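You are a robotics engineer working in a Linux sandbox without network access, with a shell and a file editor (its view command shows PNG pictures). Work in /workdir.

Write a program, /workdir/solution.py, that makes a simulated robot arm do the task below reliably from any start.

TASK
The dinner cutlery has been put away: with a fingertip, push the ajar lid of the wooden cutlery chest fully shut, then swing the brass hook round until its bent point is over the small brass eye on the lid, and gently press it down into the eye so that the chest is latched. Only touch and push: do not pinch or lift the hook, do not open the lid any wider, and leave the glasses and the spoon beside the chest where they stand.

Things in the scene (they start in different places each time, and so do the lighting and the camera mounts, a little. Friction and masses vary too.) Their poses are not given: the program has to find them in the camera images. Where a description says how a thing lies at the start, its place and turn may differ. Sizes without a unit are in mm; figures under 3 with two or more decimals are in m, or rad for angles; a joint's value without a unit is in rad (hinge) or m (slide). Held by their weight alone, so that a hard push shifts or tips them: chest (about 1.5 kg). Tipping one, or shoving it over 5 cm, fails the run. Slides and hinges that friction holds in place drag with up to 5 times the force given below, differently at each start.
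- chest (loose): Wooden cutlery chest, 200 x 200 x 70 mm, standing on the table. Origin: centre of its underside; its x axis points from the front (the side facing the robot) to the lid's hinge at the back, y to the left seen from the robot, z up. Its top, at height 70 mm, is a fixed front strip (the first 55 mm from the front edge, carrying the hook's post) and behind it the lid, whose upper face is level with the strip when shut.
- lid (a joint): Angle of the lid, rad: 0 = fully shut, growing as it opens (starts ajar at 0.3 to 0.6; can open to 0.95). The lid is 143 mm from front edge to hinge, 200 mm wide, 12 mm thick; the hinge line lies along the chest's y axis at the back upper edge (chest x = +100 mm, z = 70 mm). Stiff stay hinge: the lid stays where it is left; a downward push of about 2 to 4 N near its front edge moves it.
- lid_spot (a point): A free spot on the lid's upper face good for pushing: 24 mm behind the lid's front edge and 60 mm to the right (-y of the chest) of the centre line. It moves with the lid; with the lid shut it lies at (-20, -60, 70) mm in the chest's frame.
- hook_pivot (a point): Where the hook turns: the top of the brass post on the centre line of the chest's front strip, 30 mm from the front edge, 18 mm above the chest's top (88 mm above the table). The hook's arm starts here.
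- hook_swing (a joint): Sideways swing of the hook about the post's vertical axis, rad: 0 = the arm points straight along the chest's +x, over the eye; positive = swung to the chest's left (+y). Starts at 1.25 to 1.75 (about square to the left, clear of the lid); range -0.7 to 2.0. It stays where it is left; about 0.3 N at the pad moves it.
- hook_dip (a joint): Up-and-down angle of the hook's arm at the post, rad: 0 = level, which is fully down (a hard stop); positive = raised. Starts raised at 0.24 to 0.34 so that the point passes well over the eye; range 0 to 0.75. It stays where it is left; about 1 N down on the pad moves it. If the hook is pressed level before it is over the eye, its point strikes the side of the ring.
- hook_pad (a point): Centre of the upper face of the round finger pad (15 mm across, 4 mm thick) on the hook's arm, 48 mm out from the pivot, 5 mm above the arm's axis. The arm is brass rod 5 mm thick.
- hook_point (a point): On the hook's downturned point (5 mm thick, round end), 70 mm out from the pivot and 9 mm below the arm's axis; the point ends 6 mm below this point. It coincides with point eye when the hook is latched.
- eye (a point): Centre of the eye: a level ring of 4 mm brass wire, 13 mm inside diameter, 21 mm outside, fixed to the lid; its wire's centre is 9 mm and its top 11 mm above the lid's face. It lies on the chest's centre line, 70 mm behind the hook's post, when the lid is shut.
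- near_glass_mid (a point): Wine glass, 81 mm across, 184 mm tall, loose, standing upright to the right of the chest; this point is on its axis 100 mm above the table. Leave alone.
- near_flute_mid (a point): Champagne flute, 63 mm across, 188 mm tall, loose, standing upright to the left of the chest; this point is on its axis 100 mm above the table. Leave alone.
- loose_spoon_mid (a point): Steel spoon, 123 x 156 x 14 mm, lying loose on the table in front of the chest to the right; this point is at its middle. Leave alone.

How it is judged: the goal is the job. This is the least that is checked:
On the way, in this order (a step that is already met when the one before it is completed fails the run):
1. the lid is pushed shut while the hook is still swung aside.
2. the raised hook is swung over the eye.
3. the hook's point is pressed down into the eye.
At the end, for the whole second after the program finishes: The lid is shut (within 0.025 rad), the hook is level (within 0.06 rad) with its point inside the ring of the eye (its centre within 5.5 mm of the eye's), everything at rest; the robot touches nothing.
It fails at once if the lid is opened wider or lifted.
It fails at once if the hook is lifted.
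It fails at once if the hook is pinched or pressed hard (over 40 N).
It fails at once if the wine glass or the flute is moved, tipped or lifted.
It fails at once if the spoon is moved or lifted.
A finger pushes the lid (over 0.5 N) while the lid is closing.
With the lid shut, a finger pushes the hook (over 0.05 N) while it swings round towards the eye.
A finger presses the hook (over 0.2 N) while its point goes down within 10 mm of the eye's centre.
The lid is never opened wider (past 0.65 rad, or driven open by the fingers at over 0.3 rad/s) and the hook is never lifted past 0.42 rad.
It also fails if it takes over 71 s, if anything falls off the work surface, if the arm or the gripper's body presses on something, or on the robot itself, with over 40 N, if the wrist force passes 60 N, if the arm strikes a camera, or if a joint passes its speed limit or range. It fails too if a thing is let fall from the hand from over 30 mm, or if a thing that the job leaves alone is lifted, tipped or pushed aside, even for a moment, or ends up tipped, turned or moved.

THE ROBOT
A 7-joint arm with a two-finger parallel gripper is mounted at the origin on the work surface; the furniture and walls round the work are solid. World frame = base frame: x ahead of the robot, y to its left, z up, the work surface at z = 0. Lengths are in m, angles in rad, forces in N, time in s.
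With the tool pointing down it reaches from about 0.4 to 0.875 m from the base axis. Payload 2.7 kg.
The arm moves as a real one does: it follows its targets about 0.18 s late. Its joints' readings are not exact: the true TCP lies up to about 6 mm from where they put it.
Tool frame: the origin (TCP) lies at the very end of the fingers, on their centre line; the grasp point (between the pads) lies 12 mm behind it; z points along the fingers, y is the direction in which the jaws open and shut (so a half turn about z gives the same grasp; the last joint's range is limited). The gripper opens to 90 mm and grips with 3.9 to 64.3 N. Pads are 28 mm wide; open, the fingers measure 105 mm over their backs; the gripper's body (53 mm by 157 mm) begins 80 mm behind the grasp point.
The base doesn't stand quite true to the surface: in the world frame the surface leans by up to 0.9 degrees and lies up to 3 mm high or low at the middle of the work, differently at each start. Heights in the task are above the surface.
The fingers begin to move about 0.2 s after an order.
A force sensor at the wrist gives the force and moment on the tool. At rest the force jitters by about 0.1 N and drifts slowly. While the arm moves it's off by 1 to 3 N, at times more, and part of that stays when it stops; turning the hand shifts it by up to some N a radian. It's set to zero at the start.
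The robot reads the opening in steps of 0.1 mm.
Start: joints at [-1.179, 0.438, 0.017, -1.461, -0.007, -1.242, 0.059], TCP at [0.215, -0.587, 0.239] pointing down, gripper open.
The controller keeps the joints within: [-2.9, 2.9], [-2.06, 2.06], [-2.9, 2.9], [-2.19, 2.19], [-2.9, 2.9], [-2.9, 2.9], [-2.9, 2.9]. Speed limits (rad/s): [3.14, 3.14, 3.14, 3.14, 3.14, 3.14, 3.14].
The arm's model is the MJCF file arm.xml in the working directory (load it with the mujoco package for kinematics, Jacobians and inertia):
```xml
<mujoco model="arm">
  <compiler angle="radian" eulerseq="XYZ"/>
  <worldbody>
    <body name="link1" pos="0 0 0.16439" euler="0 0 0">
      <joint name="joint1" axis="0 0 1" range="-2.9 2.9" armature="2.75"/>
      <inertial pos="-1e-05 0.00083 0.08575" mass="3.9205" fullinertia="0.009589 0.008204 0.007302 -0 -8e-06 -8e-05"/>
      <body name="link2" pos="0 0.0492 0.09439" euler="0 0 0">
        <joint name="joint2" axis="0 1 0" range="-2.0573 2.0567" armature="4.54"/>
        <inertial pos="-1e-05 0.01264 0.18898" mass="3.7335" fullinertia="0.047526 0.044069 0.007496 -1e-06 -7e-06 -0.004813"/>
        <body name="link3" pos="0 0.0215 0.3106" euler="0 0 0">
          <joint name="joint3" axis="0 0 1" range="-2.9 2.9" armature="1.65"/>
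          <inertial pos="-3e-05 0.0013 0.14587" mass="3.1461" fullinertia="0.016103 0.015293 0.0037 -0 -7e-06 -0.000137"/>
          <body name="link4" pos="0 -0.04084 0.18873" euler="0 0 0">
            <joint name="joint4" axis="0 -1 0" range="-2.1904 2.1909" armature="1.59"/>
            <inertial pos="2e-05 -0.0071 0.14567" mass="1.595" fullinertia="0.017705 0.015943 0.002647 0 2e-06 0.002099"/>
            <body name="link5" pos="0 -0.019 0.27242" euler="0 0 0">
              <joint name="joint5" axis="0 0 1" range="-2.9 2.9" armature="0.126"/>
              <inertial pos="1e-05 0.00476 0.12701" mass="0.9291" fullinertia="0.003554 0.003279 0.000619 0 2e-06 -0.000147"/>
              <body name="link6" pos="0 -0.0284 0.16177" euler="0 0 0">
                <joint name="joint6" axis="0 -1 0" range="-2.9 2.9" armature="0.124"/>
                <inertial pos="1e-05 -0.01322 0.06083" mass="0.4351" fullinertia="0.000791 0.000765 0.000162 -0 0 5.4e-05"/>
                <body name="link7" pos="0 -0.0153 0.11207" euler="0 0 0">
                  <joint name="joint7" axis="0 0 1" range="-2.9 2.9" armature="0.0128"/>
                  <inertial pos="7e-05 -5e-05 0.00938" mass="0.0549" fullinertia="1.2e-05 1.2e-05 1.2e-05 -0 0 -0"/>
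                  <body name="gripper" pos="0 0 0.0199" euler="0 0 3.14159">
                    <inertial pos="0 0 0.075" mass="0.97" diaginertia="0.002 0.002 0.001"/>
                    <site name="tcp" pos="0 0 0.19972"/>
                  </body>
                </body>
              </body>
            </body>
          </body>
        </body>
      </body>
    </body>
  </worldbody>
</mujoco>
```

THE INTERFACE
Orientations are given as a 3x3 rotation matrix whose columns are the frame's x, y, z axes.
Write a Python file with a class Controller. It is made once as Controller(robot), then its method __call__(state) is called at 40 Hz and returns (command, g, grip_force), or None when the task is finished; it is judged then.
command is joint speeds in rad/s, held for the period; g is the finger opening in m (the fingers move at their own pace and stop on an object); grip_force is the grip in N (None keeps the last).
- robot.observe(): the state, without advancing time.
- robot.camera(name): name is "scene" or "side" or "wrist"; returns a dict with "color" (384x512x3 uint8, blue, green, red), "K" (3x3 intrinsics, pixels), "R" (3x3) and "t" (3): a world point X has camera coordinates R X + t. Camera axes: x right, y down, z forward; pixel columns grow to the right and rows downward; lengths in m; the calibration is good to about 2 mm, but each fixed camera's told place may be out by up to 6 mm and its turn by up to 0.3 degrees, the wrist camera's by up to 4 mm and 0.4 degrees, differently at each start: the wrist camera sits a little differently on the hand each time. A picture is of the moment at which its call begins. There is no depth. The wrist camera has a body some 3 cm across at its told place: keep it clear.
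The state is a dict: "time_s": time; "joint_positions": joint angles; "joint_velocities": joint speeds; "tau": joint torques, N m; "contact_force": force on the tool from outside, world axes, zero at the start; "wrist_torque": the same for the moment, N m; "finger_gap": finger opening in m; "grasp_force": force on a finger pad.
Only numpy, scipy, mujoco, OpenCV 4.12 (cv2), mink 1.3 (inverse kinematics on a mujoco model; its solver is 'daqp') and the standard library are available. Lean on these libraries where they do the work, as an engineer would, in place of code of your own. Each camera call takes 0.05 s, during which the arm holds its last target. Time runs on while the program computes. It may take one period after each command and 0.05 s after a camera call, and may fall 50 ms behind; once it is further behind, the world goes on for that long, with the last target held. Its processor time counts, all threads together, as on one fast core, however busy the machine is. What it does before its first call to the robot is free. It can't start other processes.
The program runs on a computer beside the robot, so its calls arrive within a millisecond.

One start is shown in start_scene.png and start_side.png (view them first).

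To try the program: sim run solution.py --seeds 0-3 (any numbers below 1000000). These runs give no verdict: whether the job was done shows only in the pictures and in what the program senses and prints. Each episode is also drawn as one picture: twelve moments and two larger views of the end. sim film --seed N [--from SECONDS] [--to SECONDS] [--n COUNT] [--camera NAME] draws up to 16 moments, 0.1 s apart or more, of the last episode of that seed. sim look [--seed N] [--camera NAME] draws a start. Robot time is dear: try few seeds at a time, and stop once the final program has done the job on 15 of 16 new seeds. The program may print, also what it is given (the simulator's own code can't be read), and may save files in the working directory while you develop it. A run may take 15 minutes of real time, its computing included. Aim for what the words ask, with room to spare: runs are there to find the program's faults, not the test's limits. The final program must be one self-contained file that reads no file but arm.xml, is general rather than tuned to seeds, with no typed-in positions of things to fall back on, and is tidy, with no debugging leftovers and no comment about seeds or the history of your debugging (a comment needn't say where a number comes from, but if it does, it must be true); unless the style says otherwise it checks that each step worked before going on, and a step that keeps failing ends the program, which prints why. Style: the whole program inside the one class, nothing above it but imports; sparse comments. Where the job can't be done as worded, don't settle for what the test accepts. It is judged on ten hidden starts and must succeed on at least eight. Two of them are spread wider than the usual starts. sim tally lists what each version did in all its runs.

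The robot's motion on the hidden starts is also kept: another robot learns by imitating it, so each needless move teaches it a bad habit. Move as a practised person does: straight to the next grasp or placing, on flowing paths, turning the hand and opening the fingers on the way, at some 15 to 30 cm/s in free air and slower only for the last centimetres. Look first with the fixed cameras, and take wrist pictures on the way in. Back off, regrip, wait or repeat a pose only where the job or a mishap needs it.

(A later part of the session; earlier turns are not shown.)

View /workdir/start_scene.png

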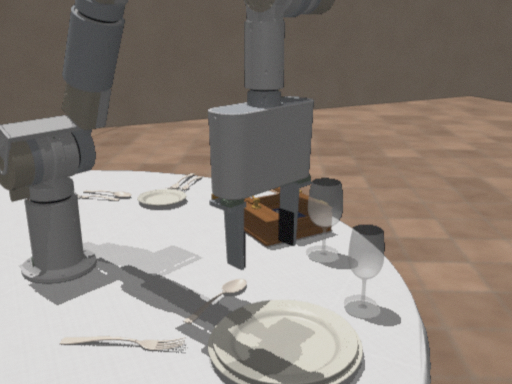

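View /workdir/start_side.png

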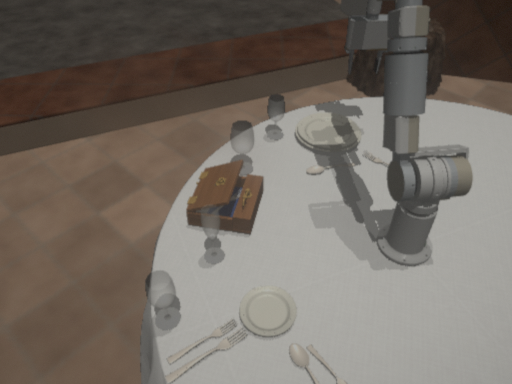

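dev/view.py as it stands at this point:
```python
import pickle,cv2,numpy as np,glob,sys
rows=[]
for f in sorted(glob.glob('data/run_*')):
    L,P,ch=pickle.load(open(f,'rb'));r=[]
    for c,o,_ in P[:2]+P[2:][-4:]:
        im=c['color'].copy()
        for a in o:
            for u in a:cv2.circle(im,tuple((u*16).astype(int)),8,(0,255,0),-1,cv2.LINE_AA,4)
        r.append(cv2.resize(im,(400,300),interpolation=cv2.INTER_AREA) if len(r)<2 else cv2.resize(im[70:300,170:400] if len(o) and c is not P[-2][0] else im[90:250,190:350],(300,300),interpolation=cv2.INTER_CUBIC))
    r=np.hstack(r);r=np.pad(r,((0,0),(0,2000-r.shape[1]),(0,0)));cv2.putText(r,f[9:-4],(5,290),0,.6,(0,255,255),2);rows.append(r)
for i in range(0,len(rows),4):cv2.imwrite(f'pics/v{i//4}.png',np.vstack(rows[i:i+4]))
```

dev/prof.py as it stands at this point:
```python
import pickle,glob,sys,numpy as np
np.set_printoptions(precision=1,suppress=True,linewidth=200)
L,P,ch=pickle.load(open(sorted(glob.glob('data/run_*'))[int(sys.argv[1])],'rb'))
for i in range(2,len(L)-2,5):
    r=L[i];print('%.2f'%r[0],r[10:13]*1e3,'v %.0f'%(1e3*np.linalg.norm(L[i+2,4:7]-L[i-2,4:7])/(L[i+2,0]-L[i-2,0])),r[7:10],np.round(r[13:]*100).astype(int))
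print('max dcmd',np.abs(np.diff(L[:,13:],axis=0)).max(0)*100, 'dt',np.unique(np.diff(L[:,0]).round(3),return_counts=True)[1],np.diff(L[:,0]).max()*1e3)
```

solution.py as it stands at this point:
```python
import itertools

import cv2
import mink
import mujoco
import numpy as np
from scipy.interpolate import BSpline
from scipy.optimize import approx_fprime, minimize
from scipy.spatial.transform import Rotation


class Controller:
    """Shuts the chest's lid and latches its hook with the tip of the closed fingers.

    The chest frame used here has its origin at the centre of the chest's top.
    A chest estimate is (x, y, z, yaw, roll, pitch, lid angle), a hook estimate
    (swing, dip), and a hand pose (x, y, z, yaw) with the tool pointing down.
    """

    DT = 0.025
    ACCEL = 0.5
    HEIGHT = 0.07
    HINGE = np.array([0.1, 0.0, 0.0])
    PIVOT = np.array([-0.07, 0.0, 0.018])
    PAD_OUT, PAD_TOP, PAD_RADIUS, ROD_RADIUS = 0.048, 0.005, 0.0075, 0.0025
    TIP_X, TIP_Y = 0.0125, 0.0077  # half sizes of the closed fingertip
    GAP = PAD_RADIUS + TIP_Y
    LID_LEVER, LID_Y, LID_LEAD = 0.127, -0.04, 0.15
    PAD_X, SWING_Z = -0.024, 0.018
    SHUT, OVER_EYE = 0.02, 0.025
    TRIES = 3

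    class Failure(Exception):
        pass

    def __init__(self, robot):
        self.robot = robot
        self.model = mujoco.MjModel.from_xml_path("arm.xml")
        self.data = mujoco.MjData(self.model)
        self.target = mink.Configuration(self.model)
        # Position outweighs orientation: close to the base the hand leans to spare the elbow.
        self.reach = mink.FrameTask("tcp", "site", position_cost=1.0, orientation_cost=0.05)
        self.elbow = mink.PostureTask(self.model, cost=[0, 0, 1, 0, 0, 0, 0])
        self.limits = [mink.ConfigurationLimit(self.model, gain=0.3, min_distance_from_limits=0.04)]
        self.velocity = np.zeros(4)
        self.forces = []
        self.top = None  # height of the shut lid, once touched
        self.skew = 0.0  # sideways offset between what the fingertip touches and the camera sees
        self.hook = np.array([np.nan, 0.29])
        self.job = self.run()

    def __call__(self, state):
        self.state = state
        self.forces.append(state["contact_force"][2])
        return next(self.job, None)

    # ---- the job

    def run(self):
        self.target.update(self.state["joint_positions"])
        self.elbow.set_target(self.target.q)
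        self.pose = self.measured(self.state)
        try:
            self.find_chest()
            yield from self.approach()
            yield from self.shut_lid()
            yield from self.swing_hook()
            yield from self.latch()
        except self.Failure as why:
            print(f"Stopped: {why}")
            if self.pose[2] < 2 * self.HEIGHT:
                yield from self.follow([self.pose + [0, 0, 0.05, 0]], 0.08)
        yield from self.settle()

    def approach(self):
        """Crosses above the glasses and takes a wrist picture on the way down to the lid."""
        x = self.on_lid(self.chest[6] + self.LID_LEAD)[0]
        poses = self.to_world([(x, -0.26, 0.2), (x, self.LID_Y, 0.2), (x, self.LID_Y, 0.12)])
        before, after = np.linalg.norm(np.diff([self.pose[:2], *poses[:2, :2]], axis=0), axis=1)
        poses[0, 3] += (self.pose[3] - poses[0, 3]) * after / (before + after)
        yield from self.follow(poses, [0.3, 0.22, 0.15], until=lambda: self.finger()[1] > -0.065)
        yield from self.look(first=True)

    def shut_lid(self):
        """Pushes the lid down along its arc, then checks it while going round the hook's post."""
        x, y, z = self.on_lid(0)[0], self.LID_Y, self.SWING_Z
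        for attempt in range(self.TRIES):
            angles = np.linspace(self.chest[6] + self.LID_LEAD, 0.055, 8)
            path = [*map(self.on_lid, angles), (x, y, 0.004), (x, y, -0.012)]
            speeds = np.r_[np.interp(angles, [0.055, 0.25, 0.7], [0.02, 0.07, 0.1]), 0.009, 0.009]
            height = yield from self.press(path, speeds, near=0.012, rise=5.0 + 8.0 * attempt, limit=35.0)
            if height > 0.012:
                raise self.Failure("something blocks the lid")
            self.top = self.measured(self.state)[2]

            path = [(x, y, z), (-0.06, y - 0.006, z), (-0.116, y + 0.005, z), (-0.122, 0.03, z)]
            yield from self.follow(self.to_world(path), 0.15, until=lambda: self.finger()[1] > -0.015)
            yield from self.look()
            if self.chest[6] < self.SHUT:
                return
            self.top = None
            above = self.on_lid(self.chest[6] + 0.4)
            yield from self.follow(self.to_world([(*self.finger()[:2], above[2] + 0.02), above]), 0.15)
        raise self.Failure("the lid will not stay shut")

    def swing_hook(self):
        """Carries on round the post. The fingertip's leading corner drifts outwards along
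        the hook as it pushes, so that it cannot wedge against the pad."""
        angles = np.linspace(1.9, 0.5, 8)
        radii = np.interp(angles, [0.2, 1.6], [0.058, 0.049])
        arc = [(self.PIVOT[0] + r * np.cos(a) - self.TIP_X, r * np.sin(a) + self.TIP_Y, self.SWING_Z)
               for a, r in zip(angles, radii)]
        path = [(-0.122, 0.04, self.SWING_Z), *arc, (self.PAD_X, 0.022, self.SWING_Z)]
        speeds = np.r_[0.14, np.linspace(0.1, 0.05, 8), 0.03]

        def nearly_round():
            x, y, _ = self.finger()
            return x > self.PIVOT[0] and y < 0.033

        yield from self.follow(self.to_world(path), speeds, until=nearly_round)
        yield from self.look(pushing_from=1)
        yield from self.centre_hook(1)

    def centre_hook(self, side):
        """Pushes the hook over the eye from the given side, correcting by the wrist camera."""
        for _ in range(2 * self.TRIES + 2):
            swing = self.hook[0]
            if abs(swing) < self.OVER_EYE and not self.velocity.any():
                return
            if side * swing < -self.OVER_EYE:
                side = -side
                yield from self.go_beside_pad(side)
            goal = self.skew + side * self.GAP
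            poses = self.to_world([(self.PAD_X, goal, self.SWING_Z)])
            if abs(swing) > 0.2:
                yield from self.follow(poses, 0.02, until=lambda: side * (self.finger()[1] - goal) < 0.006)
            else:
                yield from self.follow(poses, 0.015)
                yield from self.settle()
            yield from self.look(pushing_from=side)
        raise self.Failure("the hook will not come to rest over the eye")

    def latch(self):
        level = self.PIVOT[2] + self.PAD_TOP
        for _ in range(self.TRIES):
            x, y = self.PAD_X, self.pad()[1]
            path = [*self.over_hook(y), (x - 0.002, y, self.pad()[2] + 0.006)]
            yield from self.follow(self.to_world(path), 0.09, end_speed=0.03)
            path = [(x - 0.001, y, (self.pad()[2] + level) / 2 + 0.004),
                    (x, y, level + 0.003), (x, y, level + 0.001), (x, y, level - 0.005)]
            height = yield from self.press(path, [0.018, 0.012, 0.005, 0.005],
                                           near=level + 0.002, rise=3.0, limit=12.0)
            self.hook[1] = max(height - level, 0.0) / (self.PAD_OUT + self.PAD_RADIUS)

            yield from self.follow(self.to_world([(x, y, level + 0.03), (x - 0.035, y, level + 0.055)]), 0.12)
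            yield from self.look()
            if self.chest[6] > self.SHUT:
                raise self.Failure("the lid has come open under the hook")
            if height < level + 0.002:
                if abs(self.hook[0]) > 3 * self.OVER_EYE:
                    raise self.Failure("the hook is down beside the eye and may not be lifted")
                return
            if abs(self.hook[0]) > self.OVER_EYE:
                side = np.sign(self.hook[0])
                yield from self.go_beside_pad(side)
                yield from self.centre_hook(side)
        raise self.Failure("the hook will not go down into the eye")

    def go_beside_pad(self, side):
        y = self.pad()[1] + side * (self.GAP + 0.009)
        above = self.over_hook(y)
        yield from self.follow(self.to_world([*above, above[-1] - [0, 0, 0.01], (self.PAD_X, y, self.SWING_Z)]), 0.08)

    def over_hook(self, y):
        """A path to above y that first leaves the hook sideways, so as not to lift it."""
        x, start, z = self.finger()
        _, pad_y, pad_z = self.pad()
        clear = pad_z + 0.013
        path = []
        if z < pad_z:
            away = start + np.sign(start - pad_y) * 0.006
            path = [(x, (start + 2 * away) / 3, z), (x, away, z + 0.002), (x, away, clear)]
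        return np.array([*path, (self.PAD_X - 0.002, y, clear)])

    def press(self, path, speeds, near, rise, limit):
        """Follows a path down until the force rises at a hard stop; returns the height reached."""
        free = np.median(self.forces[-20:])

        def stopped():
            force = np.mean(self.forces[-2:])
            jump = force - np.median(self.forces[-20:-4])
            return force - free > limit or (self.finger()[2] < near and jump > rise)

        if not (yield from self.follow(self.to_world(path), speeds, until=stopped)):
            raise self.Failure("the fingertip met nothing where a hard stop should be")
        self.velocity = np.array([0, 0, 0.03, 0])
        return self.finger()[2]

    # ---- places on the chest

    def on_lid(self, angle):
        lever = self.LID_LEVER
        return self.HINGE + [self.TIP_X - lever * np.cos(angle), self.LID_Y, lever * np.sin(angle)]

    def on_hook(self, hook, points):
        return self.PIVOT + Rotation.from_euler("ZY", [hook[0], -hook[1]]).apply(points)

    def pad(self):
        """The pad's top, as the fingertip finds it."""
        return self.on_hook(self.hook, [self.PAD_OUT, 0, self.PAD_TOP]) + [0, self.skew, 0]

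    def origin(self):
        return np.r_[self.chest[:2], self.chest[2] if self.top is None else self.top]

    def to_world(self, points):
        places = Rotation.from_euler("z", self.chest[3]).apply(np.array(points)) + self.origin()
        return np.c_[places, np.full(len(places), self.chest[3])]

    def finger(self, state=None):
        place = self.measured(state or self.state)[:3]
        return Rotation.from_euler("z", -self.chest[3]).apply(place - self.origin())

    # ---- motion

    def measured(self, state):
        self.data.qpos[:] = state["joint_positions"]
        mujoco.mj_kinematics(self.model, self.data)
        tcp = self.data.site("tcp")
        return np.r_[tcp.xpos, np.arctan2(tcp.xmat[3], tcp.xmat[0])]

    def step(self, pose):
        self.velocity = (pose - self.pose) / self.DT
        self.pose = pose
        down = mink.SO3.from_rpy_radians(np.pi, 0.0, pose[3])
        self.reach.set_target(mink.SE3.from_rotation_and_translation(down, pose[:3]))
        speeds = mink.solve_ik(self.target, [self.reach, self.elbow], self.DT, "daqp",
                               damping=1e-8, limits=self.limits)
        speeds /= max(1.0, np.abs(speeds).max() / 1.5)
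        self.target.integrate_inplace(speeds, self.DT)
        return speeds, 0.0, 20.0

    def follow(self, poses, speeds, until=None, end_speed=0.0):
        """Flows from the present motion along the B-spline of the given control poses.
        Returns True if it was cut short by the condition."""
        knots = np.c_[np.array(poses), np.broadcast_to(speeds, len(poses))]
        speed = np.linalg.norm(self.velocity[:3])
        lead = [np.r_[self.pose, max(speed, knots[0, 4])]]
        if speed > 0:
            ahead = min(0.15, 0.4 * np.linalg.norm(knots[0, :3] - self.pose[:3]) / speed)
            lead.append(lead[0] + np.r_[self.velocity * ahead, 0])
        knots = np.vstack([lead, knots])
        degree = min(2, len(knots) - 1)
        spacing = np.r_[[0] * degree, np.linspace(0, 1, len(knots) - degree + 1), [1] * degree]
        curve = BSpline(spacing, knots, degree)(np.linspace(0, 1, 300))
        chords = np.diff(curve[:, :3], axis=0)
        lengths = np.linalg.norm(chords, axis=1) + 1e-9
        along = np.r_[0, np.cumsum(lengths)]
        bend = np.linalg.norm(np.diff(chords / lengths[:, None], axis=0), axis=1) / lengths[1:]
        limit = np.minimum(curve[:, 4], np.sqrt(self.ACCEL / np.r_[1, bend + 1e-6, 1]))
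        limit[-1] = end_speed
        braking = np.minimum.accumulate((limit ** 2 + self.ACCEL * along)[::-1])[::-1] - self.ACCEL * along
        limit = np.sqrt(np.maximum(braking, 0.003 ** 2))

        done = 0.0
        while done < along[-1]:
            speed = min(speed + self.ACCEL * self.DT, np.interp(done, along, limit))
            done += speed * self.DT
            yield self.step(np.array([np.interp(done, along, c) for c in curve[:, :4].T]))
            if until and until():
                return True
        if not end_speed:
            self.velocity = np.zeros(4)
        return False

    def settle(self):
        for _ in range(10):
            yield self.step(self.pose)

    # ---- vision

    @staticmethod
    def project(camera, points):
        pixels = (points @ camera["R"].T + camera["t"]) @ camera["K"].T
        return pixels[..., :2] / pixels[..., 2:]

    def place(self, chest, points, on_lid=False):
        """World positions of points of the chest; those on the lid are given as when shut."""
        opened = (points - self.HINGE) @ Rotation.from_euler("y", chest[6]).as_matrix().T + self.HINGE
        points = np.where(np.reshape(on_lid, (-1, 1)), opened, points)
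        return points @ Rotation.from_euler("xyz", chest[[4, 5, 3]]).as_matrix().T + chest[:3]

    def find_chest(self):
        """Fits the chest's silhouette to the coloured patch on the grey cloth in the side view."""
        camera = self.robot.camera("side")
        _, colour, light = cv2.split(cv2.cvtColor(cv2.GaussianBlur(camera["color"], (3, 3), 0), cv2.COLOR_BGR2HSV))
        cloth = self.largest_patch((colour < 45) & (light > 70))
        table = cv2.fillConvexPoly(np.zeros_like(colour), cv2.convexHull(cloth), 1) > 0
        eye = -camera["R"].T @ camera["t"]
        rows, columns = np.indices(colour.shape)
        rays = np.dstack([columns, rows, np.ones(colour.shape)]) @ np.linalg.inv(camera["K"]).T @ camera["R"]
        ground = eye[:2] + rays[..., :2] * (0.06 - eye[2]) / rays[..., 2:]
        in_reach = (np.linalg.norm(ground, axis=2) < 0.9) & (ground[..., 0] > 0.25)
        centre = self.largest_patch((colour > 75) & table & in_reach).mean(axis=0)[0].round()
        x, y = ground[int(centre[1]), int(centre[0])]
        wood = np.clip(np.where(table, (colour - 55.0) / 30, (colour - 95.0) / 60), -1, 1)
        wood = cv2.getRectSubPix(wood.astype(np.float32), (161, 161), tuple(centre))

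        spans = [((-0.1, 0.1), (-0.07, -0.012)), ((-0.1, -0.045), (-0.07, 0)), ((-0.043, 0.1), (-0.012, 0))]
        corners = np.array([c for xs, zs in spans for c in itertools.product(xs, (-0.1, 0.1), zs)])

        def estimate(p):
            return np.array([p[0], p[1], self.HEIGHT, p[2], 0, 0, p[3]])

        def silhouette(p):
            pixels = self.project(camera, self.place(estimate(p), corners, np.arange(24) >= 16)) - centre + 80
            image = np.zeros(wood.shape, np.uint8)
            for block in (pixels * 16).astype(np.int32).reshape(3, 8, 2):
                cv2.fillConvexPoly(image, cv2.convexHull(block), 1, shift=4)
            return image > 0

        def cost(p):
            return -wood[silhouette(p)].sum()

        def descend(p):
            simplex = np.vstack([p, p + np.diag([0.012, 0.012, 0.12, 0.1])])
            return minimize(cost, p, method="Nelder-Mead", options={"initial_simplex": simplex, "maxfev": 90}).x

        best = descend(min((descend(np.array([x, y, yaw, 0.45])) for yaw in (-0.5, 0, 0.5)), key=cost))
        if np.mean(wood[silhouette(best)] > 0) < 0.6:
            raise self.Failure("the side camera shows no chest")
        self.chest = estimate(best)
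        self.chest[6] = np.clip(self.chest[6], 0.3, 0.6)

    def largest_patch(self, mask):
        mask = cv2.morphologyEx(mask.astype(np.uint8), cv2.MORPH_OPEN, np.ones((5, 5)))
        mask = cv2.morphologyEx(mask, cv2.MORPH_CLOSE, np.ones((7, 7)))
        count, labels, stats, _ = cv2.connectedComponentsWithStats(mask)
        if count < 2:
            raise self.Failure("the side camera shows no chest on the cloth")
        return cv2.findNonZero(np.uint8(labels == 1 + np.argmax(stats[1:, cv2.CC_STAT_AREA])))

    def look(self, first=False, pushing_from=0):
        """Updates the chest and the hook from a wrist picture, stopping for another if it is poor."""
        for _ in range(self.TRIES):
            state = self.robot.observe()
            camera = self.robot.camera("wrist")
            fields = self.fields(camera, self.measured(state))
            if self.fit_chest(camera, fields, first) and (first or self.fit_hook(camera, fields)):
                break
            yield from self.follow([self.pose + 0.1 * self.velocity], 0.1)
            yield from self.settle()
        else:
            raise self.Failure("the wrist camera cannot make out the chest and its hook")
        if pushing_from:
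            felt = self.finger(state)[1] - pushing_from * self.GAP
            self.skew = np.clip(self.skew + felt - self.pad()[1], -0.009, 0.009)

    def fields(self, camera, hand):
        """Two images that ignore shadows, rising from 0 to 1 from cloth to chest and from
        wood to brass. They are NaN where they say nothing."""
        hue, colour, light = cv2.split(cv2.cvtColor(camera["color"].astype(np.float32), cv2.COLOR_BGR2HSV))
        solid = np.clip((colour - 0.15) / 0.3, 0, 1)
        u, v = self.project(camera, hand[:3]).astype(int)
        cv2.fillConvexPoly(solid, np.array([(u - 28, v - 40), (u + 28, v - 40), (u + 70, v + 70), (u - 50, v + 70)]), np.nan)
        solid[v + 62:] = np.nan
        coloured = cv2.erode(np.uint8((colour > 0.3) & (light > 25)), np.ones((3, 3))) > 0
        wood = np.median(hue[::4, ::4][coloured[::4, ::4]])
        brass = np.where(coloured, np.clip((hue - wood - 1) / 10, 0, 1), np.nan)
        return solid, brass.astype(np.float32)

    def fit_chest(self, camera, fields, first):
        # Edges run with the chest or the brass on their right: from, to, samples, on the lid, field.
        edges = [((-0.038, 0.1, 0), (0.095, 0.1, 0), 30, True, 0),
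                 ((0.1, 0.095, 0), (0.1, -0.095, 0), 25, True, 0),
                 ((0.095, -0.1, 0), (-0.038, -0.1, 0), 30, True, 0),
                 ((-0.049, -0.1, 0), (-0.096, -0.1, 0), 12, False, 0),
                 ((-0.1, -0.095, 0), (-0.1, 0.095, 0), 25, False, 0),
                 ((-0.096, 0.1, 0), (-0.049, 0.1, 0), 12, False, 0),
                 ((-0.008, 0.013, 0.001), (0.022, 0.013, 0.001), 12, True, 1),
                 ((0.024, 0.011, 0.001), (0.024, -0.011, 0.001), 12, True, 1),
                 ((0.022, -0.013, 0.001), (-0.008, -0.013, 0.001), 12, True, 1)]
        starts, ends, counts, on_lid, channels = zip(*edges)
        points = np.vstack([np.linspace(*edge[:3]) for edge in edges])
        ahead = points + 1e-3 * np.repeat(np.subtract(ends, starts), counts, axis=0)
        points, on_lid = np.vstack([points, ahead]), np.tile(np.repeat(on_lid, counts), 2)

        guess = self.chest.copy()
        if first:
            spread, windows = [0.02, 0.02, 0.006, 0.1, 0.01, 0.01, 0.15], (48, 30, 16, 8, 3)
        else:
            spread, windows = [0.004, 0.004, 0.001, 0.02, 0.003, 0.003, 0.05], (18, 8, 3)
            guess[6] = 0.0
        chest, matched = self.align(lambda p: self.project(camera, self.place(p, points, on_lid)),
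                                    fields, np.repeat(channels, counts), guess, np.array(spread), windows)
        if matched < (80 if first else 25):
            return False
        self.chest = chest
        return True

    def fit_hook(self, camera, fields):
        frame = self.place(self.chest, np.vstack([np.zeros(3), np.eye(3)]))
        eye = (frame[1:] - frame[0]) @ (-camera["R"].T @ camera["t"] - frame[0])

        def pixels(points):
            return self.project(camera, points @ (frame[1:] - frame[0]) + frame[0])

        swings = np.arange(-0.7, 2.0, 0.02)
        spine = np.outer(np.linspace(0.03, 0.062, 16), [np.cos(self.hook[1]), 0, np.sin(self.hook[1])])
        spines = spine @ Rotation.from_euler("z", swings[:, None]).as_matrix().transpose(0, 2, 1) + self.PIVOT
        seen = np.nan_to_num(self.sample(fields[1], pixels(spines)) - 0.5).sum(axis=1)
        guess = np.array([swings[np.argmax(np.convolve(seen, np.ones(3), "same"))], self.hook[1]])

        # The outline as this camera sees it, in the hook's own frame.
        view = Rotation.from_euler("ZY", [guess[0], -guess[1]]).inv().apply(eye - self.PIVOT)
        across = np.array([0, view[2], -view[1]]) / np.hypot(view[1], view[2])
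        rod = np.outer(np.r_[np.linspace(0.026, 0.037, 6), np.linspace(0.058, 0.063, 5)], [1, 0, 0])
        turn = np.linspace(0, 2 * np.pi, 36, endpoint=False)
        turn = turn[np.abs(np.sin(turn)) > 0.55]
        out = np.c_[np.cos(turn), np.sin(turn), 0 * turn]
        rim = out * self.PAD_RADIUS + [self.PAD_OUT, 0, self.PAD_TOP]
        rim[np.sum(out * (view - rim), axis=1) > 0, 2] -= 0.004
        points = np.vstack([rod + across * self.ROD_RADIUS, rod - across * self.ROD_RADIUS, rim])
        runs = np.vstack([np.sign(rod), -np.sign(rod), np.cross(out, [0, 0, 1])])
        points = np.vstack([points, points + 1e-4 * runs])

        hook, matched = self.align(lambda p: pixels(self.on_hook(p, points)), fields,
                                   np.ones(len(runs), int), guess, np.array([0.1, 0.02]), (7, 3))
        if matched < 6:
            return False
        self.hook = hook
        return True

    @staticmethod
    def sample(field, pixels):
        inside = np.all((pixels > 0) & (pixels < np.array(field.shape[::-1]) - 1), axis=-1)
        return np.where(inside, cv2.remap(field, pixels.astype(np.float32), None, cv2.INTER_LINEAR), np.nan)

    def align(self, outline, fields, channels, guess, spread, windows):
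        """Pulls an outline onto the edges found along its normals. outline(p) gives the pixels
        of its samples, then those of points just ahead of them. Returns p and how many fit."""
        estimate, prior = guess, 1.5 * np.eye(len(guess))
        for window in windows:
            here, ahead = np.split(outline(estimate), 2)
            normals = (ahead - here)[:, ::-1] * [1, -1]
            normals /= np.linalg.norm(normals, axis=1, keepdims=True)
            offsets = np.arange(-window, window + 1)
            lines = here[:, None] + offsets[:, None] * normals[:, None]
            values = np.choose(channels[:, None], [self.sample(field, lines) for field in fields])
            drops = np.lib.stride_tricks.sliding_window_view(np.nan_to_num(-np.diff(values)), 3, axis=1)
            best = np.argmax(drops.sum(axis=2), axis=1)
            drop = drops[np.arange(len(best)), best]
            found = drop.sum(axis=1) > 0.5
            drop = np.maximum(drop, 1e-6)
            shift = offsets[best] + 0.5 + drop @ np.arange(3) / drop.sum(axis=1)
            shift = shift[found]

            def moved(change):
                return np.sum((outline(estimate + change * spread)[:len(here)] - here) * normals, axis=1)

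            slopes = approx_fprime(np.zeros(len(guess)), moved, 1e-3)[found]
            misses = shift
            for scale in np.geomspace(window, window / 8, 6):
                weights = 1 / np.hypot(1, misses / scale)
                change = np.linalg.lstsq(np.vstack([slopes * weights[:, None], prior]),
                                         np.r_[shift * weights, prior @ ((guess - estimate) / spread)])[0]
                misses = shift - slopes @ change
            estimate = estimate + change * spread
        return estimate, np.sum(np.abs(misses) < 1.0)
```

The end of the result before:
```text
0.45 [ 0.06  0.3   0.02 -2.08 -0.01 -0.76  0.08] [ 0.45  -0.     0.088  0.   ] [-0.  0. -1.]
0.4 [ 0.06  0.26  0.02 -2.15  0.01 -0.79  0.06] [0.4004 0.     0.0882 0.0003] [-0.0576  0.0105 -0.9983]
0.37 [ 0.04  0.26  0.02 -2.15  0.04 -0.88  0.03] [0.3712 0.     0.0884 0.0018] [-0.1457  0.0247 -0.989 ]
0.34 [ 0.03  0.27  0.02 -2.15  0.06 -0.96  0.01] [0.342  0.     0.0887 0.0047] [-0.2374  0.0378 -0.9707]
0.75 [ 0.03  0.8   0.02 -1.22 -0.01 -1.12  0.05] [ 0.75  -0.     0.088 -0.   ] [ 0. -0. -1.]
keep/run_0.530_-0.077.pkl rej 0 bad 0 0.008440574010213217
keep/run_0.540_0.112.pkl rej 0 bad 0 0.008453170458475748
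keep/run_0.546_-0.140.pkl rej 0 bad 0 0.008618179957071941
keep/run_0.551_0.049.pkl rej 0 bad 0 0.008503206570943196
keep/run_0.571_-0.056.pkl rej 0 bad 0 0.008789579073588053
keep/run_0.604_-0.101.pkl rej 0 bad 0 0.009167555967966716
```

```bash
cd /workdir; rm -f data/run_*
cat solution.py dev/wrap.txt > dev/fa.py; cat >> dev/fa.py <<'E'
    n=0
    def centre_hook(s,side):
        if s.n==0:
            s.n=1
            yield from s.follow(s.to_world([(s.PAD_X,s.skew+s.GAP-.006,s.SWING_Z)]),.02);yield from s.settle();yield from s.look(pushing_from=1)
        yield from super().centre_hook(side)
    k=0
    def press(s,path,speeds,**kw):
        s.k+=1
        if s.k==1:
            yield from s.follow(s.to_world(path[:-2]),speeds[:-2]);yield from s.settle();return s.finger()[2]
        h=yield from super().press(path,speeds,**kw);print('press',h);return h
E
cat solution.py dev/wrap.txt | sed 's/min_distance_from_limits=0.04/min_distance_from_limits=0.15/' > dev/fb.py; cat >> dev/fb.py <<'E'
    n=0
    def centre_hook(s,side):
        if s.n==0:
            s.n=1
            yield from s.follow(s.to_world([(s.PAD_X,s.skew+s.GAP+.0053,s.SWING_Z)]),.02);yield from s.settle();yield from s.look(pushing_from=1);return
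        yield from super().centre_hook(side)
E
sim run dev/fa.py --seeds 9; sim run dev/fb.py --seeds 3; python3 dev/view.py
```

View /workdir/pics/v0.png

```text
seed 9: ran (39.95 s)
  peaks (forces smoothed over 0.04 s; joint_speed as a share of its limit): {'wrist_N': 24.6, 'joint_speed': 0.16}
  printed:
    coarse [ 0.5828 -0.0494  0.07    0.2347  0.      0.      0.3319]
    look 3.05 [126] [ 0.5783 -0.0517  0.0624  0.2075 -0.0036  0.0054  0.52  ] [ nan 0.29] fing [  6.9 -60.8 181.9] skew 0.0
    look 6.65 [67, 30] [ 0.5786 -0.05    0.0646  0.2088 -0.0034  0.0067  0.0424] [1.7211 0.2893] fing [-114.9  -13.9   18.8] skew 0.0
    press 0.0012825615001415822
    look 11.80 [63, 32] [ 0.5787 -0.0499  0.0648  0.2089 -0.0034  0.007  -0.0021] [1.7227 0.2881] fing [-114.5  -11.6   18.8] skew 0.0
    look 13.62 [68, 16] [ 0.5805 -0.0513  0.065   0.2084 -0.0035  0.007   0.0033] [0.3715 0.2928] fing [-32.5  34.6  18.7] skew 3.2
    look 14.50 [84, 11] [ 0.5801 -0.0512  0.065   0.2071 -0.0036  0.0072 -0.0022] [-0.1648  0.2961] fing [-23.1  12.2  18.8] skew 4.3
    look 17.57 [99, 18] [ 0.5799 -0.051   0.0647  0.2085 -0.0038  0.0084 -0.001 ] [0.0516 0.3033] fing [-23.2 -11.4  18.6] skew 1.5
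    look 20.35 [75, 12] [ 0.5802 -0.0512  0.0649  0.2073 -0.0039  0.0086 -0.0005] [-0.0516  0.3089] fing [-23.5  16.9  18.5] skew 4.0
    look 23.12 [99, 19] [ 0.5799 -0.0509  0.0647  0.2084 -0.0039  0.0093 -0.0011] [0.0538 0.3202] fing [-23.7 -11.3  17. ] skew 1.5
    look 25.93 [76, 13] [ 0.5801 -0.0512  0.0649  0.2074 -0.0039  0.0093 -0.0003] [-0.0457  0.3309] fing [-23.4  16.9  18.5] skew 3.7
    look 28.70 [101, 24] [ 0.5798 -0.0509  0.0647  0.2088 -0.004   0.0097 -0.0004] [0.0446 0.3474] fing [-23.7 -11.6  16.9] skew 1.6
    look 31.50 [76, 17] [ 0.5801 -0.0512  0.0649  0.2085 -0.0039  0.0096 -0.0007] [-0.0351  0.3533] fing [-23.6  17.1  18.4] skew 3.4
    look 34.27 [99, 24] [ 0.5798 -0.0509  0.0647  0.2087 -0.004   0.0098 -0.0003] [0.0209 0.3591] fing [-23.9 -12.6  16.7] skew 1.7
    press 0.0227643022982425
    look 38.30 [112, 32] [ 0.5798 -0.0512  0.0648  0.2086 -0.004   0.0104 -0.0027] [0.036  0.0051] fing [-53.1   3.4  76.4] skew 1.7
    file 0.583_-0.049
seed 9 drawn, picture: /workdir/pics/film_25_9.png
1 run
seed 3: ran (19.42 s)
  peaks (forces smoothed over 0.04 s; joint_speed as a share of its limit): {'wrist_N': 17.53, 'joint_speed': 0.16}
  printed:
    coarse [ 0.5303 -0.0766  0.07    0.0578  0.      0.      0.3   ]
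    look 2.70 [131] [ 0.5236 -0.0614  0.0648  0.0717  0.0017 -0.0061  0.3327] [ nan 0.29] fing [  4.  -78.7 180.3] skew 0.0
    press 5.53 h 0.9 [ 6.7  6.5  6.5  6.7  6.8  6.6  6.9  6.6  7.2  7.5  7.8 10.5]
    look 6.85 [67, 25] [ 0.525  -0.0601  0.0649  0.0737  0.0025 -0.006   0.0024] [1.4901 0.2866] fing [-112.   -15.1   20. ] skew 0.0
    look 8.68 [65, 13] [ 0.526  -0.0611  0.0655  0.0746  0.0026 -0.0061  0.0078] [0.3896 0.2949] fing [-31.4  33.5  18.9] skew 1.4
    look 9.22 [70, 16] [ 0.5258 -0.0612  0.0656  0.0736  0.003  -0.0065  0.0049] [0.12   0.3032] fing [-23.3  22.1  18.7] skew 1.6
    press 11.22 h 28.1 [ 3.6  4.1  4.   4.5  4.5  4.8  5.1  4.9  5.   4.8  8.4 12.7]
    look 12.12 [111, 37] [ 0.5251 -0.061   0.0653  0.0725  0.0037 -0.0067 -0.003 ] [0.1158 0.0999] fing [-52.1   6.3  76. ] skew 1.6
    look 14.65 [73, 14] [ 0.5257 -0.0611  0.0654  0.0727  0.0047 -0.0074  0.0009] [0.0136 0.1062] fing [-25.5  17.   17.7] skew 1.1
    press 16.85 h 22.6 [4.1 4.1 4.4 4.3 4.4 4.3 4.5 4.6 4.4 4.5 5.9 7.1]
    look 17.77 [111, 37] [ 0.525  -0.061   0.0653  0.0726  0.0051 -0.0075 -0.0026] [0.0236 0.005 ] fing [-52.7   1.4  76.4] skew 1.1
    file 0.530_-0.077
seed 3 drawn, picture: /workdir/pics/film_26_3.png
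1 run
```

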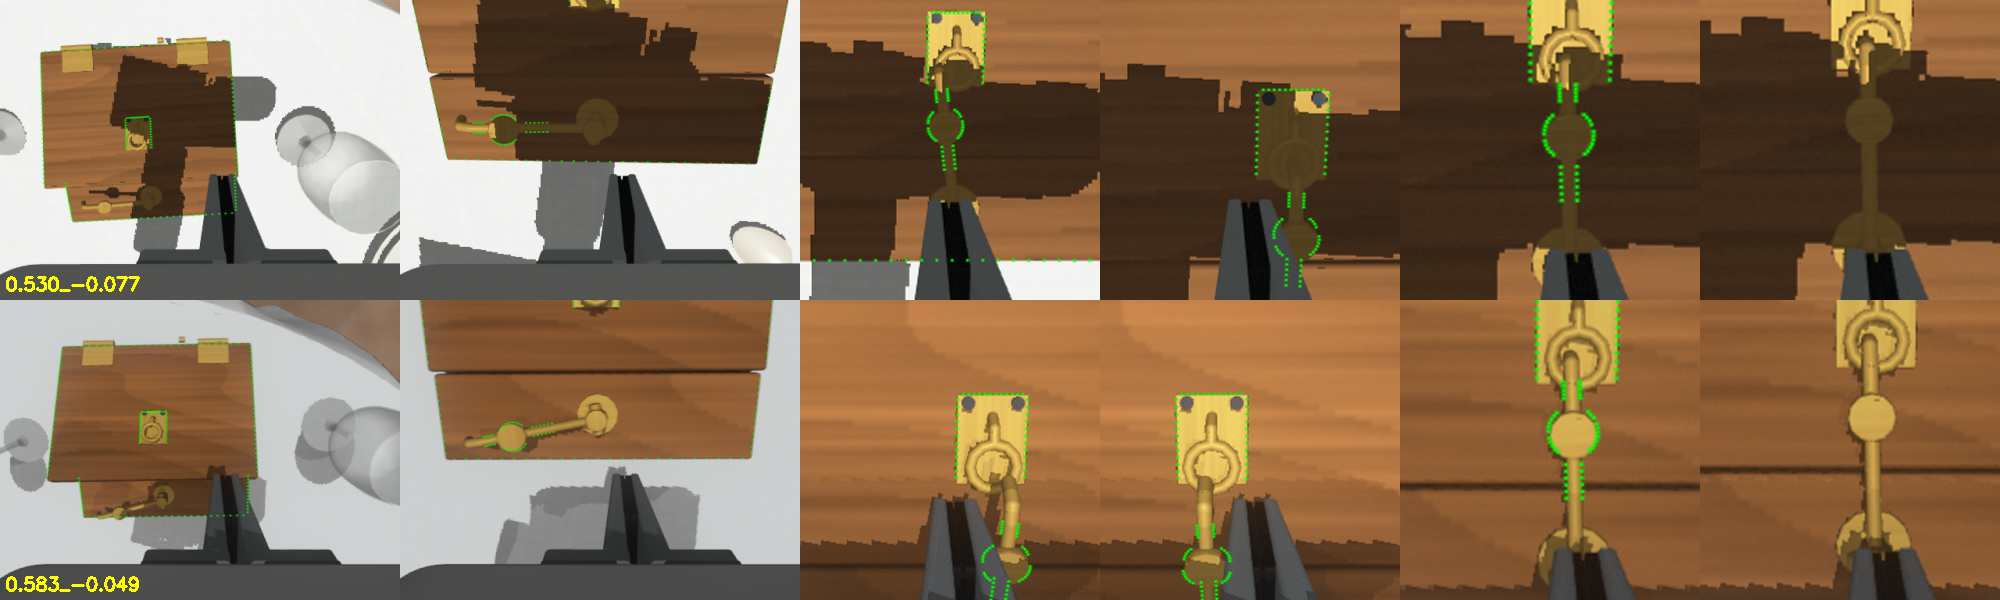

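```bash
cd /workdir; cat > dev/dip.py <<'E'
import sys,glob,pickle,time,numpy as np
sys.path.insert(0,'.')
from solution import *
np.set_printoptions(precision=3,suppress=True,linewidth=200)
for f in sorted(glob.glob('keep/run_*'))+sorted(glob.glob('data/run_*')):
    L,P,ch=pickle.load(open(f,'rb'));c=Controller(None);c.chest=ch.copy();out=[]
    for cam,_,st in P[1:-2]:
        F=c.fields(cam,c.measured(st));c.fit_chest(cam,F,False);c.hook[1]=.29
        for i in range(15):c.fit_hook(cam,F)
        out.append(c.hook[1])
    t=P[-3][2]['time_s'];S=L[(L[:,0]>t)];top=np.argmax(S[:60,12]);D=S[top:];b=np.median(D[:8,9]);k=np.argmax((D[:,9]>b+1.5)&(D[:,12]<.045))
    z=D[k,12];print(f,np.array(out),'contact z %.1f dip %.3f'%(z*1e3,(z-.0229)/.0545))
L,P,ch=pickle.load(open('data/run_0.583_-0.049.pkl','rb'))
for r in L[(L[:,0]>17.3)&(L[:,0]<20.5)][::3]:print('%.2f'%r[0],(r[10:13]*1e3).round(1),r[7:10].round(1))
E
python3 dev/dip.py
```

```text
keep/run_0.530_-0.077.pkl [0.253 0.322 0.316 0.315] contact z 37.5 dip 0.268
keep/run_0.540_0.112.pkl [0.25  0.319 0.31  0.306] contact z 37.8 dip 0.274
keep/run_0.546_-0.140.pkl [0.26  0.33  0.328 0.335] contact z 39.1 dip 0.298
keep/run_0.551_0.049.pkl [0.261 0.324 0.306 0.309] contact z 37.3 dip 0.265
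keep/run_0.571_-0.056.pkl [0.271 0.29  0.283 0.277] contact z 35.7 dip 0.234
keep/run_0.604_-0.101.pkl [0.263 0.351 0.344 0.349] contact z 39.1 dip 0.298
data/run_0.530_-0.077.pkl [0.249 0.328 0.317 0.212 0.268] contact z 28.4 dip 0.102
data/run_0.583_-0.049.pkl [0.277 0.275 0.355 0.365 0.378 0.36  0.385 0.358 0.383 0.36  0.378] contact z 39.8 dip 0.310
17.32 [-23.8 -13.3  17.6] [-0.3  0.  -0.9]
17.40 [-23.7 -12.3  18.1] [-0.4  0.5 -0.4]
17.48 [-23.6 -11.6  18.4] [-0.6  0.6 -0.2]
17.55 [-23.5 -11.2  18.6] [-0.5  0.3 -0.2]
17.68 [-23.2 -11.3  18.7] [-0.7  0.4 -0.3]
17.75 [-23.2 -11.4  18.7] [-0.7  0.5 -0.3]
17.82 [-23.2 -11.4  18.7] [-0.6  0.5 -0.3]
17.90 [-23.3 -11.6  18.7] [-0.7  1.   0.1]
17.98 [-23.9 -12.6  19.1] [-0.5  1.3 -0.7]
18.05 [-24.2 -13.8  22. ] [-0.3  0.5 -0.5]
18.12 [-23.6 -15.2  27.3] [-1.4  0.1 -0.5]
18.20 [-22.9 -16.   33.4] [-1.2  1.1 -0. ]
18.27 [-22.8 -16.1  39.3] [-0.5  0.4  0.5]
18.35 [-23.4 -15.4  44.2] [-0.9  0.3  0.7]
18.43 [-23.1 -12.1  48. ] [-1.  -0.5  0.4]
18.50 [-21.4  -7.2  51.1] [-1.1  0.9  0.3]
18.57 [-20.4  -1.2  52.8] [-0.6  0.8  0.3]
18.65 [-21.8   5.7  52.5] [-1.1  0.   0.4]
18.73 [-23.9  12.6  51.5] [-0.2  0.6  0.2]
18.80 [-25.6  18.8  50.3] [-1.   0.6  0.1]
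18.88 [-25.6  23.3  48.8] [-0.5  2.2  0.2]
18.95 [-25.4  25.8  47.4] [-0.7  1.9  0.1]
19.02 [-24.5  26.8  46. ] [-1.   0.9  0.8]
19.10 [-23.7  27.1  42.4] [-0.8  1.1  0.4]
19.18 [-23.5  27.3  36.4] [-2.5 -0.6  0.2]
19.25 [-23.6  27.4  30.2] [-1.3  0.2 -0.5]
19.32 [-23.7  27.5  25.1] [-0.5  1.4  0.3]
19.40 [-23.7  27.6  21.7] [-0.7  0.9  0. ]
19.48 [-23.6  27.6  20. ] [-0.4  0.9  0. ]
19.55 [-23.4  27.6  19.2] [-0.8  0.8 -0.1]
19.62 [-23.4  27.6  18.8] [-1.1  0.9 -0. ]
19.70 [-23.5  27.4  18.5] [-0.5  1.3 -0.1]
19.77 [-23.9  26.4  18.2] [-0.5  1.3  0.4]
19.85 [-24.4  24.9  18. ] [-0.6  1.5  0.1]
19.93 [-24.9  23.3  17.7] [-0.7  0.8 -0.1]
20.00 [-25.4  21.8  17.4] [-0.7  0.9 -0.1]
20.07 [-25.3  20.2  17.4] [-0.9  1.5 -0.7]
20.15 [-24.5  18.7  17.8] [-0.7  1.4 -0.2]
20.23 [-23.8  17.5  18.2] [-0.8  1.2 -0.2]
20.30 [-23.4  16.8  18.4] [-1.   1.4 -0.4]
20.43 [-23.3  16.7  18.6] [-0.9  1.5 -0.1]
```

```bash
cd /workdir; rm -f data/run_*; python3 - <<'E'
s=open('solution.py').read()
s=s.replace("TIP_X, TIP_Y = 0.0125, 0.0077  # half sizes of the closed fingertip","TIP_X, TIP_Y = 0.0125, 0.009  # half sizes of the closed fingers where they push")
s=s.replace("(self.PAD_X, 0.022, self.SWING_Z)","(self.PAD_X, 0.023, self.SWING_Z)").replace("y < 0.033","y < 0.034")
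s=s.replace('''                side = -side
''','''                side = -side
                self.skew += side * 0.001  # aim short, rather than overshoot again
''')
open('solution.py','w').write(s)
E
cat solution.py dev/wrap.txt > dev/fa.py; cat >> dev/fa.py <<'E'
    n=0
    def centre_hook(s,side):
        if s.n==0:
            s.n=1
            yield from s.follow(s.to_world([(s.PAD_X,s.skew+s.GAP-.004,s.SWING_Z)]),.02);yield from s.settle();yield from s.look(pushing_from=1)
        yield from super().centre_hook(side)
E
sim run dev/fa.py --seeds 9; cat solution.py dev/wrap.txt > dev/dbg.py; sim run dev/dbg.py --seeds 10; python3 dev/prof.py 0 | awk 'NR<30 || NR>68'; sed -n '/def fields/,$p' solution.py | tail -45
```

```text
seed 9: ran (18.65 s)
  peaks (forces smoothed over 0.04 s; joint_speed as a share of its limit): {'wrist_N': 15.75, 'joint_speed': 0.16}
  printed:
    coarse [ 0.5828 -0.0494  0.07    0.2347  0.      0.      0.3319]
    look 3.05 [126] [ 0.5783 -0.0517  0.0624  0.2075 -0.0036  0.0054  0.52  ] [ nan 0.29] fing [  6.9 -60.8 181.9] skew 0.0
    press 5.70 h 3.6 [ 6.7  6.5  6.4  6.4  6.3  6.5  6.4  6.5  7.   6.6  6.8 10.4]
    look 7.03 [65, 30] [ 0.5785 -0.0499  0.0646  0.2086 -0.0033  0.0068 -0.0003] [1.7221 0.2895] fing [-114.1  -15.8   18.9] skew 0.0
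    look 8.88 [65, 12] [ 0.5805 -0.0513  0.0648  0.2085 -0.0035  0.0068  0.0049] [0.3904 0.2934] fing [-32.3  35.3  18.7] skew 1.9
    look 9.70 [82, 12] [ 0.5801 -0.0512  0.065   0.2077 -0.0035  0.0069 -0.0015] [-0.115   0.2981] fing [-23.1  14.3  18.8] skew 2.9
    look 12.68 [98, 18] [ 0.5798 -0.0509  0.0647  0.2083 -0.0036  0.0082 -0.0005] [-0.0377  0.3037] fing [-23.2 -15.2  18.3] skew 3.0
    look 13.10 [98, 18] [ 0.5798 -0.0509  0.0647  0.2085 -0.0038  0.0091 -0.0006] [-0.0068  0.3102] fing [-23.2 -13.8  18.9] skew 3.0
    press 16.07 h 22.5 [4.8 4.8 5.2 5.1 4.8 5.2 5.2 5.4 5.1 5.6 7.2 8.2]
    look 17.00 [111, 36] [ 0.5794 -0.0513  0.0648  0.2087 -0.004   0.0094 -0.0018] [0.0023 0.0046] fing [-52.7   3.2  76.4] skew 3.0
    file 0.583_-0.049
seed 9 drawn, picture: /workdir/pics/film_27_9.png
1 run
seed 10: ran (14.45 s)
  peaks (forces smoothed over 0.04 s; joint_speed as a share of its limit): {'wrist_N': 15.94, 'joint_speed': 0.16}
  printed:
    coarse [ 0.5628 -0.1021  0.07   -0.2355  0.      0.      0.3731]
    look 2.55 [127] [ 0.5599 -0.0988  0.0633 -0.2315  0.0021  0.0051  0.4577] [ nan 0.29] fing [  6.9 -66.  185.9] skew 0.0
    press 5.03 h 4.5 [ 4.7  4.5  4.8  4.6  4.8  4.2  4.4  4.6  4.9  4.8  4.5 11.1]
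    look 6.35 [65, 42] [ 0.5612 -0.0977  0.0643 -0.2278  0.0024  0.006  -0.0031] [1.3232 0.2871] fing [-113.4  -13.3   18.8] skew 0.0
    look 8.20 [68, 17] [ 0.5623 -0.0992  0.0643 -0.2313  0.0022  0.006   0.0014] [0.4871 0.3015] fing [-32.4  34.6  18.7] skew -2.7
    look 8.70 [76, 19] [ 0.5622 -0.0992  0.0642 -0.2324  0.0025  0.0058 -0.0018] [0.1276 0.3141] fing [-24.2  19.7  18.8] skew -2.4
    look 9.07 [81, 18] [ 0.5621 -0.0991  0.0642 -0.2329  0.0028  0.0061 -0.0031] [0.008  0.3239] fing [-23.   14.4  18.8] skew -2.5
    press 11.88 h 22.9 [1.6 1.9 1.7 1.3 1.7 1.7 1.8 1.7 1.8 2.  3.7 4.8]
    look 12.80 [112, 40] [ 0.5611 -0.0985  0.064  -0.2297  0.0029  0.007  -0.0058] [ 0.0054 -0.0021] fing [-52.2  -4.   76.5] skew -2.5
    file 0.563_-0.102
seed 10 drawn, picture: /workdir/pics/film_28_10.png
1 run
0.10 [-225.5 -552.4  167.6] v 0 [ 0.1  0.  -0. ] [ 6 -2  0 -3  0  0  0]
0.23 [-225.5 -552.4  167.6] v 9 [-0.5 -0.2 -0.1] [15 -6  0 -7  0  1 -1]
0.35 [-222.4 -548.7  167.6] v 73 [-1.2 -0.6  0.3] [ 25 -10   0 -11   0   1  -2]
0.47 [-214.2 -538.3  168.8] v 140 [0.2 0.1 0.6] [ 36 -12   0 -13   0   1  -2]
0.60 [-201.1 -521.5  171.4] v 201 [-0.6 -0.3  0.6] [ 47 -13   0 -14   0   0  -1]
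0.72 [-183.8 -498.9  174.3] v 255 [ 1.  -0.2 -1. ] [ 50 -11   0 -10   0  -1  -1]
0.85 [-163.2 -471.5  177.3] v 287 [ 1.   0.7 -1.2] [50 -8  0 -6  0 -2  0]
0.97 [-141.4 -442.2  180.5] v 296 [ 0.6  0.5 -1.1] [50 -6  0 -3  0 -3  0]
1.10 [-119.5 -412.4  183.5] v 297 [ 0.7 -0.4 -0.4] [50 -3  0  1  0 -4  0]
1.23 [ -98.1 -382.2  186.5] v 297 [-0.1 -0.5 -0.9] [50 -1  0  3  0 -5  0]
1.35 [ -78.6 -351.   189. ] v 294 [-0.1  0.1  0.3] [49  0  0  6  0 -5 -1]
1.48 [ -61.4 -318.8  190. ] v 290 [ 0.  -1.3 -0.5] [49  2  0  7  0 -5 -1]
1.60 [ -45.6 -286.5  191.1] v 287 [-0.5 -0.9 -0.4] [48  2  0  6  0 -5 -2]
1.73 [ -29.6 -254.7  194.3] v 284 [-0.6 -0.7  0.5] [47  0  0  3  0 -3 -2]
1.85 [ -15.8 -222.4  197.2] v 278 [ 0.2 -0.6  0. ] [44 -4  0 -4  0  0 -1]
1.98 [  -5.4 -189.9  198.4] v 266 [-0.9  1.3  0.3] [ 42  -9   0 -14   0   5   1]
2.10 [   2.1 -158.7  199.8] v 251 [ 1.1 -0.4 -0.2] [ 42  -4   0 -15   0  12   1]
2.23 [   3.1 -127.5  199.4] v 246 [ 0.6 -0.4  0.2] [ 34   2   0 -17   0  19   1]
2.35 [  3.5 -98.6 194.1] v 223 [ 1.4 -0.6 -0.2] [ 24   7   0 -19   0  26   1]
2.48 [  3.5 -74.5 185.2] v 182 [ 1.3 -0.6  0.9] [ 13   9   0 -19   0  28   1]
2.65 [  6.6 -55.6 174.8] v 143 [ 0.8 -0.1 -1.2] [  7  11   0 -17   0  28   1]
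2.77 [  6.7 -48.8 161. ] v 126 [-0.2  0.1  0. ] [  3  12   0 -16   0  28   0]
2.90 [  7.  -44.4 144.9] v 137 [ 0.9 -0.4 -0.6] [  1  12   0 -14   0  26   0]
3.02 [  7.1 -41.9 128.3] v 131 [ 0.3 -0.2 -0.8] [  0  12   0 -12   0  24   0]
3.15 [  7.5 -40.7 112.7] v 120 [-0.8 -1.5 -0.1] [  0  11   0 -11   0  22   0]
3.27 [  7.8 -40.2  98.3] v 110 [-0.2 -0.3  0.1] [  0   9   0 -10   0  19   0]
3.40 [  7.8 -39.9  85.3] v 95 [ 0.6 -0.8 -0.4] [ 0  4  0 -9  0 12  0]
3.52 [  7.  -39.8  75.1] v 69 [ 0.3 -0.8 -0.6] [  0   2   0 -19   0  21   1]
3.65 [  4.6 -39.6  67.2] v 72 [ 0.8 -0.8  0.3] [  0   4   0 -16   0  19   0]
8.80 [-23.6  17.1  18.8] v 24 [ 0.1 -0.5 -1. ] [0 0 0 0 0 0 0]
8.93 [-23.2  15.1  18.8] v 10 [ 0.5  0.1 -0.8] [0 0 0 0 0 0 0]
9.05 [-23.1  14.5  18.8] v 2 [ 0.8 -0.1 -0.5] [0 0 0 0 0 0 0]
9.22 [-23.   14.3  18.8] v 1 [ 0.9 -0.2 -0.4] [ 7  0  0  4  0 -4  7]
9.35 [-23.   14.3  19.3] v 9 [ 0.1 -0.4 -0.8] [ 1 -5  0  3  0 -9  1]
9.47 [-22.7  15.8  20.4] v 20 [ 0.1 -1.5 -0.6] [  0 -12   0   7   0 -19   0]
9.60 [-23.8  17.6  23.3] v 55 [-0.  -0.6 -0.7] [ -3 -12   0   7   0 -19  -3]
9.72 [-23.3  18.6  33.7] v 97 [ 0.6 -0.7  0.2] [-10  -6   0   0   0  -6 -10]
9.85 [-22.8  18.4  44.8] v 71 [-0.1  0.   0.6] [-15  -2   0  -5   0   4 -15]
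9.97 [-22.8  12.6  50.4] v 71 [-0.  -0.7  0. ] [-5  5  0 -5  0 10 -5]
10.10 [-22.1   4.2  51.5] v 57 [-0.  -1.3  0.2] [ 0  3  0 -2  0  5  0]
10.22 [-23.3  -0.4  49.3] v 29 [-0.1 -1.1  0.2] [ 0  3  0 -1  0  5  0]
10.35 [-23.7  -1.8  46.8] v 29 [ 0.5 -0.9 -0.1] [ 0  3  0 -1  0  4  0]
10.47 [-24.1  -2.1  42.5] v 36 [ 0.4 -1.2 -0.2] [ 0  3  0 -1  0  4  0]
10.60 [-24.   -2.2  38.4] v 26 [ 0.9 -1.3  1.2] [ 0  3  0 -1  0  3  0]
10.72 [-23.2  -2.2  35.7] v 21 [ 1.5 -1.4  2.1] [ 0  2  0 -1  0  3  0]
10.85 [-23.   -2.1  33.2] v 20 [ 1.7 -1.1  2. ] [ 0  2  0 -1  0  3  0]
10.97 [-23.4  -2.2  30.9] v 17 [ 1.9 -0.5  1.6] [ 0  2  0 -1  0  3  0]
11.10 [-23.4  -2.2  28.9] v 14 [ 1.6 -0.8  2.1] [ 0  2  0 -1  0  2  0]
11.22 [-23.4  -2.1  27.3] v 12 [ 1.8 -0.9  1.6] [ 0  1  0 -1  0  2  0]
11.35 [-23.4  -2.1  26. ] v 9 [ 1.7 -1.1  1.9] [ 0  1  0 -1  0  1  0]
11.47 [-23.3  -2.1  25. ] v 7 [ 1.8 -1.   1.5] [0 1 0 0 0 1 0]
11.60 [-23.3  -2.1  24.2] v 6 [ 2.  -1.3  1.8] [0 1 0 0 0 1 0]
11.72 [-23.2  -2.1  23.4] v 5 [ 1.8 -1.3  1.9] [0 1 0 0 0 1 0]
11.85 [-23.1  -2.1  23. ] v 3 [ 1.1 -1.2  4.8] [0 1 0 0 0 1 0]
11.97 [-23.1  -2.1  22.7] v 0 [ 0.6 -1.1  6.6] [  0 -12   0   7   0 -20   0]
12.10 [-23.3  -2.1  22.9] v 28 [ 5.1 -1.8  4.6] [  0 -11   0   6   0 -16   0]
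12.22 [-29.3  -2.9  27.6] v 79 [ 0.3 -1.7 -0.3] [  1 -24   0  -9   1 -15   1]
12.35 [-29.4  -3.   40.9] v 121 [ 1.7 -0.8 -0.3] [  2 -24   0 -14   1 -10   2]
12.47 [-31.5  -2.9  57. ] v 124 [ 0.  -0.4  0.2] [  1 -18   0 -11   0  -6   1]
12.60 [-40.   -3.8  68.1] v 106 [-0.2 -0.5  0.2] [  1 -11   0  -7   0  -4   1]
12.72 [-49.5  -4.3  74.1] v 72 [ 0.3 -0.8 -0. ] [ 0 -4  0 -2  0 -1  0]
12.90 [-55.3  -3.3  78.2] v 29 [ 0.5 -0.5  0.3] [0 0 0 0 0 0 0]
13.03 [-56.6  -2.7  78.6] v 7 [ 0.3 -0.6  0. ] [0 0 0 0 0 0 0]
max dcmd [ 3.6  7.6  0.   5.6  0.6 11.2  3.6] dt [503   7] 75.00000000000107
        points = np.vstack([points, points + 1e-4 * runs])

        hook, matched = self.align(lambda p: pixels(self.on_hook(p, points)), fields,
                                   np.ones(len(runs), int), guess, np.array([0.1, 0.02]), (7, 3))
        if matched < 6:
            return False
        self.hook = hook
        return True

    @staticmethod
    def sample(field, pixels):
        inside = np.all((pixels > 0) & (pixels < np.array(field.shape[::-1]) - 1), axis=-1)
        return np.where(inside, cv2.remap(field, pixels.astype(np.float32), None, cv2.INTER_LINEAR), np.nan)

    def align(self, outline, fields, channels, guess, spread, windows):
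        """Pulls an outline onto the edges found along its normals. outline(p) gives the pixels
        of its samples, then those of points just ahead of them. Returns p and how many fit."""
        estimate, prior = guess, 1.5 * np.eye(len(guess))
        for window in windows:
            here, ahead = np.split(outline(estimate), 2)
            normals = (ahead - here)[:, ::-1] * [1, -1]
            normals /= np.linalg.norm(normals, axis=1, keepdims=True)
            offsets = np.arange(-window, window + 1)
            lines = here[:, None] + offsets[:, None] * normals[:, None]
            values = np.choose(channels[:, None], [self.sample(field, lines) for field in fields])
            drops = np.lib.stride_tricks.sliding_window_view(np.nan_to_num(-np.diff(values)), 3, axis=1)
            best = np.argmax(drops.sum(axis=2), axis=1)
            drop = drops[np.arange(len(best)), best]
            found = drop.sum(axis=1) > 0.5
            drop = np.maximum(drop, 1e-6)
            shift = offsets[best] + 0.5 + drop @ np.arange(3) / drop.sum(axis=1)
            shift = shift[found]

            def moved(change):
                return np.sum((outline(estimate + change * spread)[:len(here)] - here) * normals, axis=1)

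            slopes = approx_fprime(np.zeros(len(guess)), moved, 1e-3)[found]
            misses = shift
            for scale in np.geomspace(window, window / 8, 6):
                weights = 1 / np.hypot(1, misses / scale)
                change = np.linalg.lstsq(np.vstack([slopes * weights[:, None], prior]),
                                         np.r_[shift * weights, prior @ ((guess - estimate) / spread)])[0]
                misses = shift - slopes @ change
            estimate = estimate + change * spread
        return estimate, np.sum(np.abs(misses) < 1.0)
```

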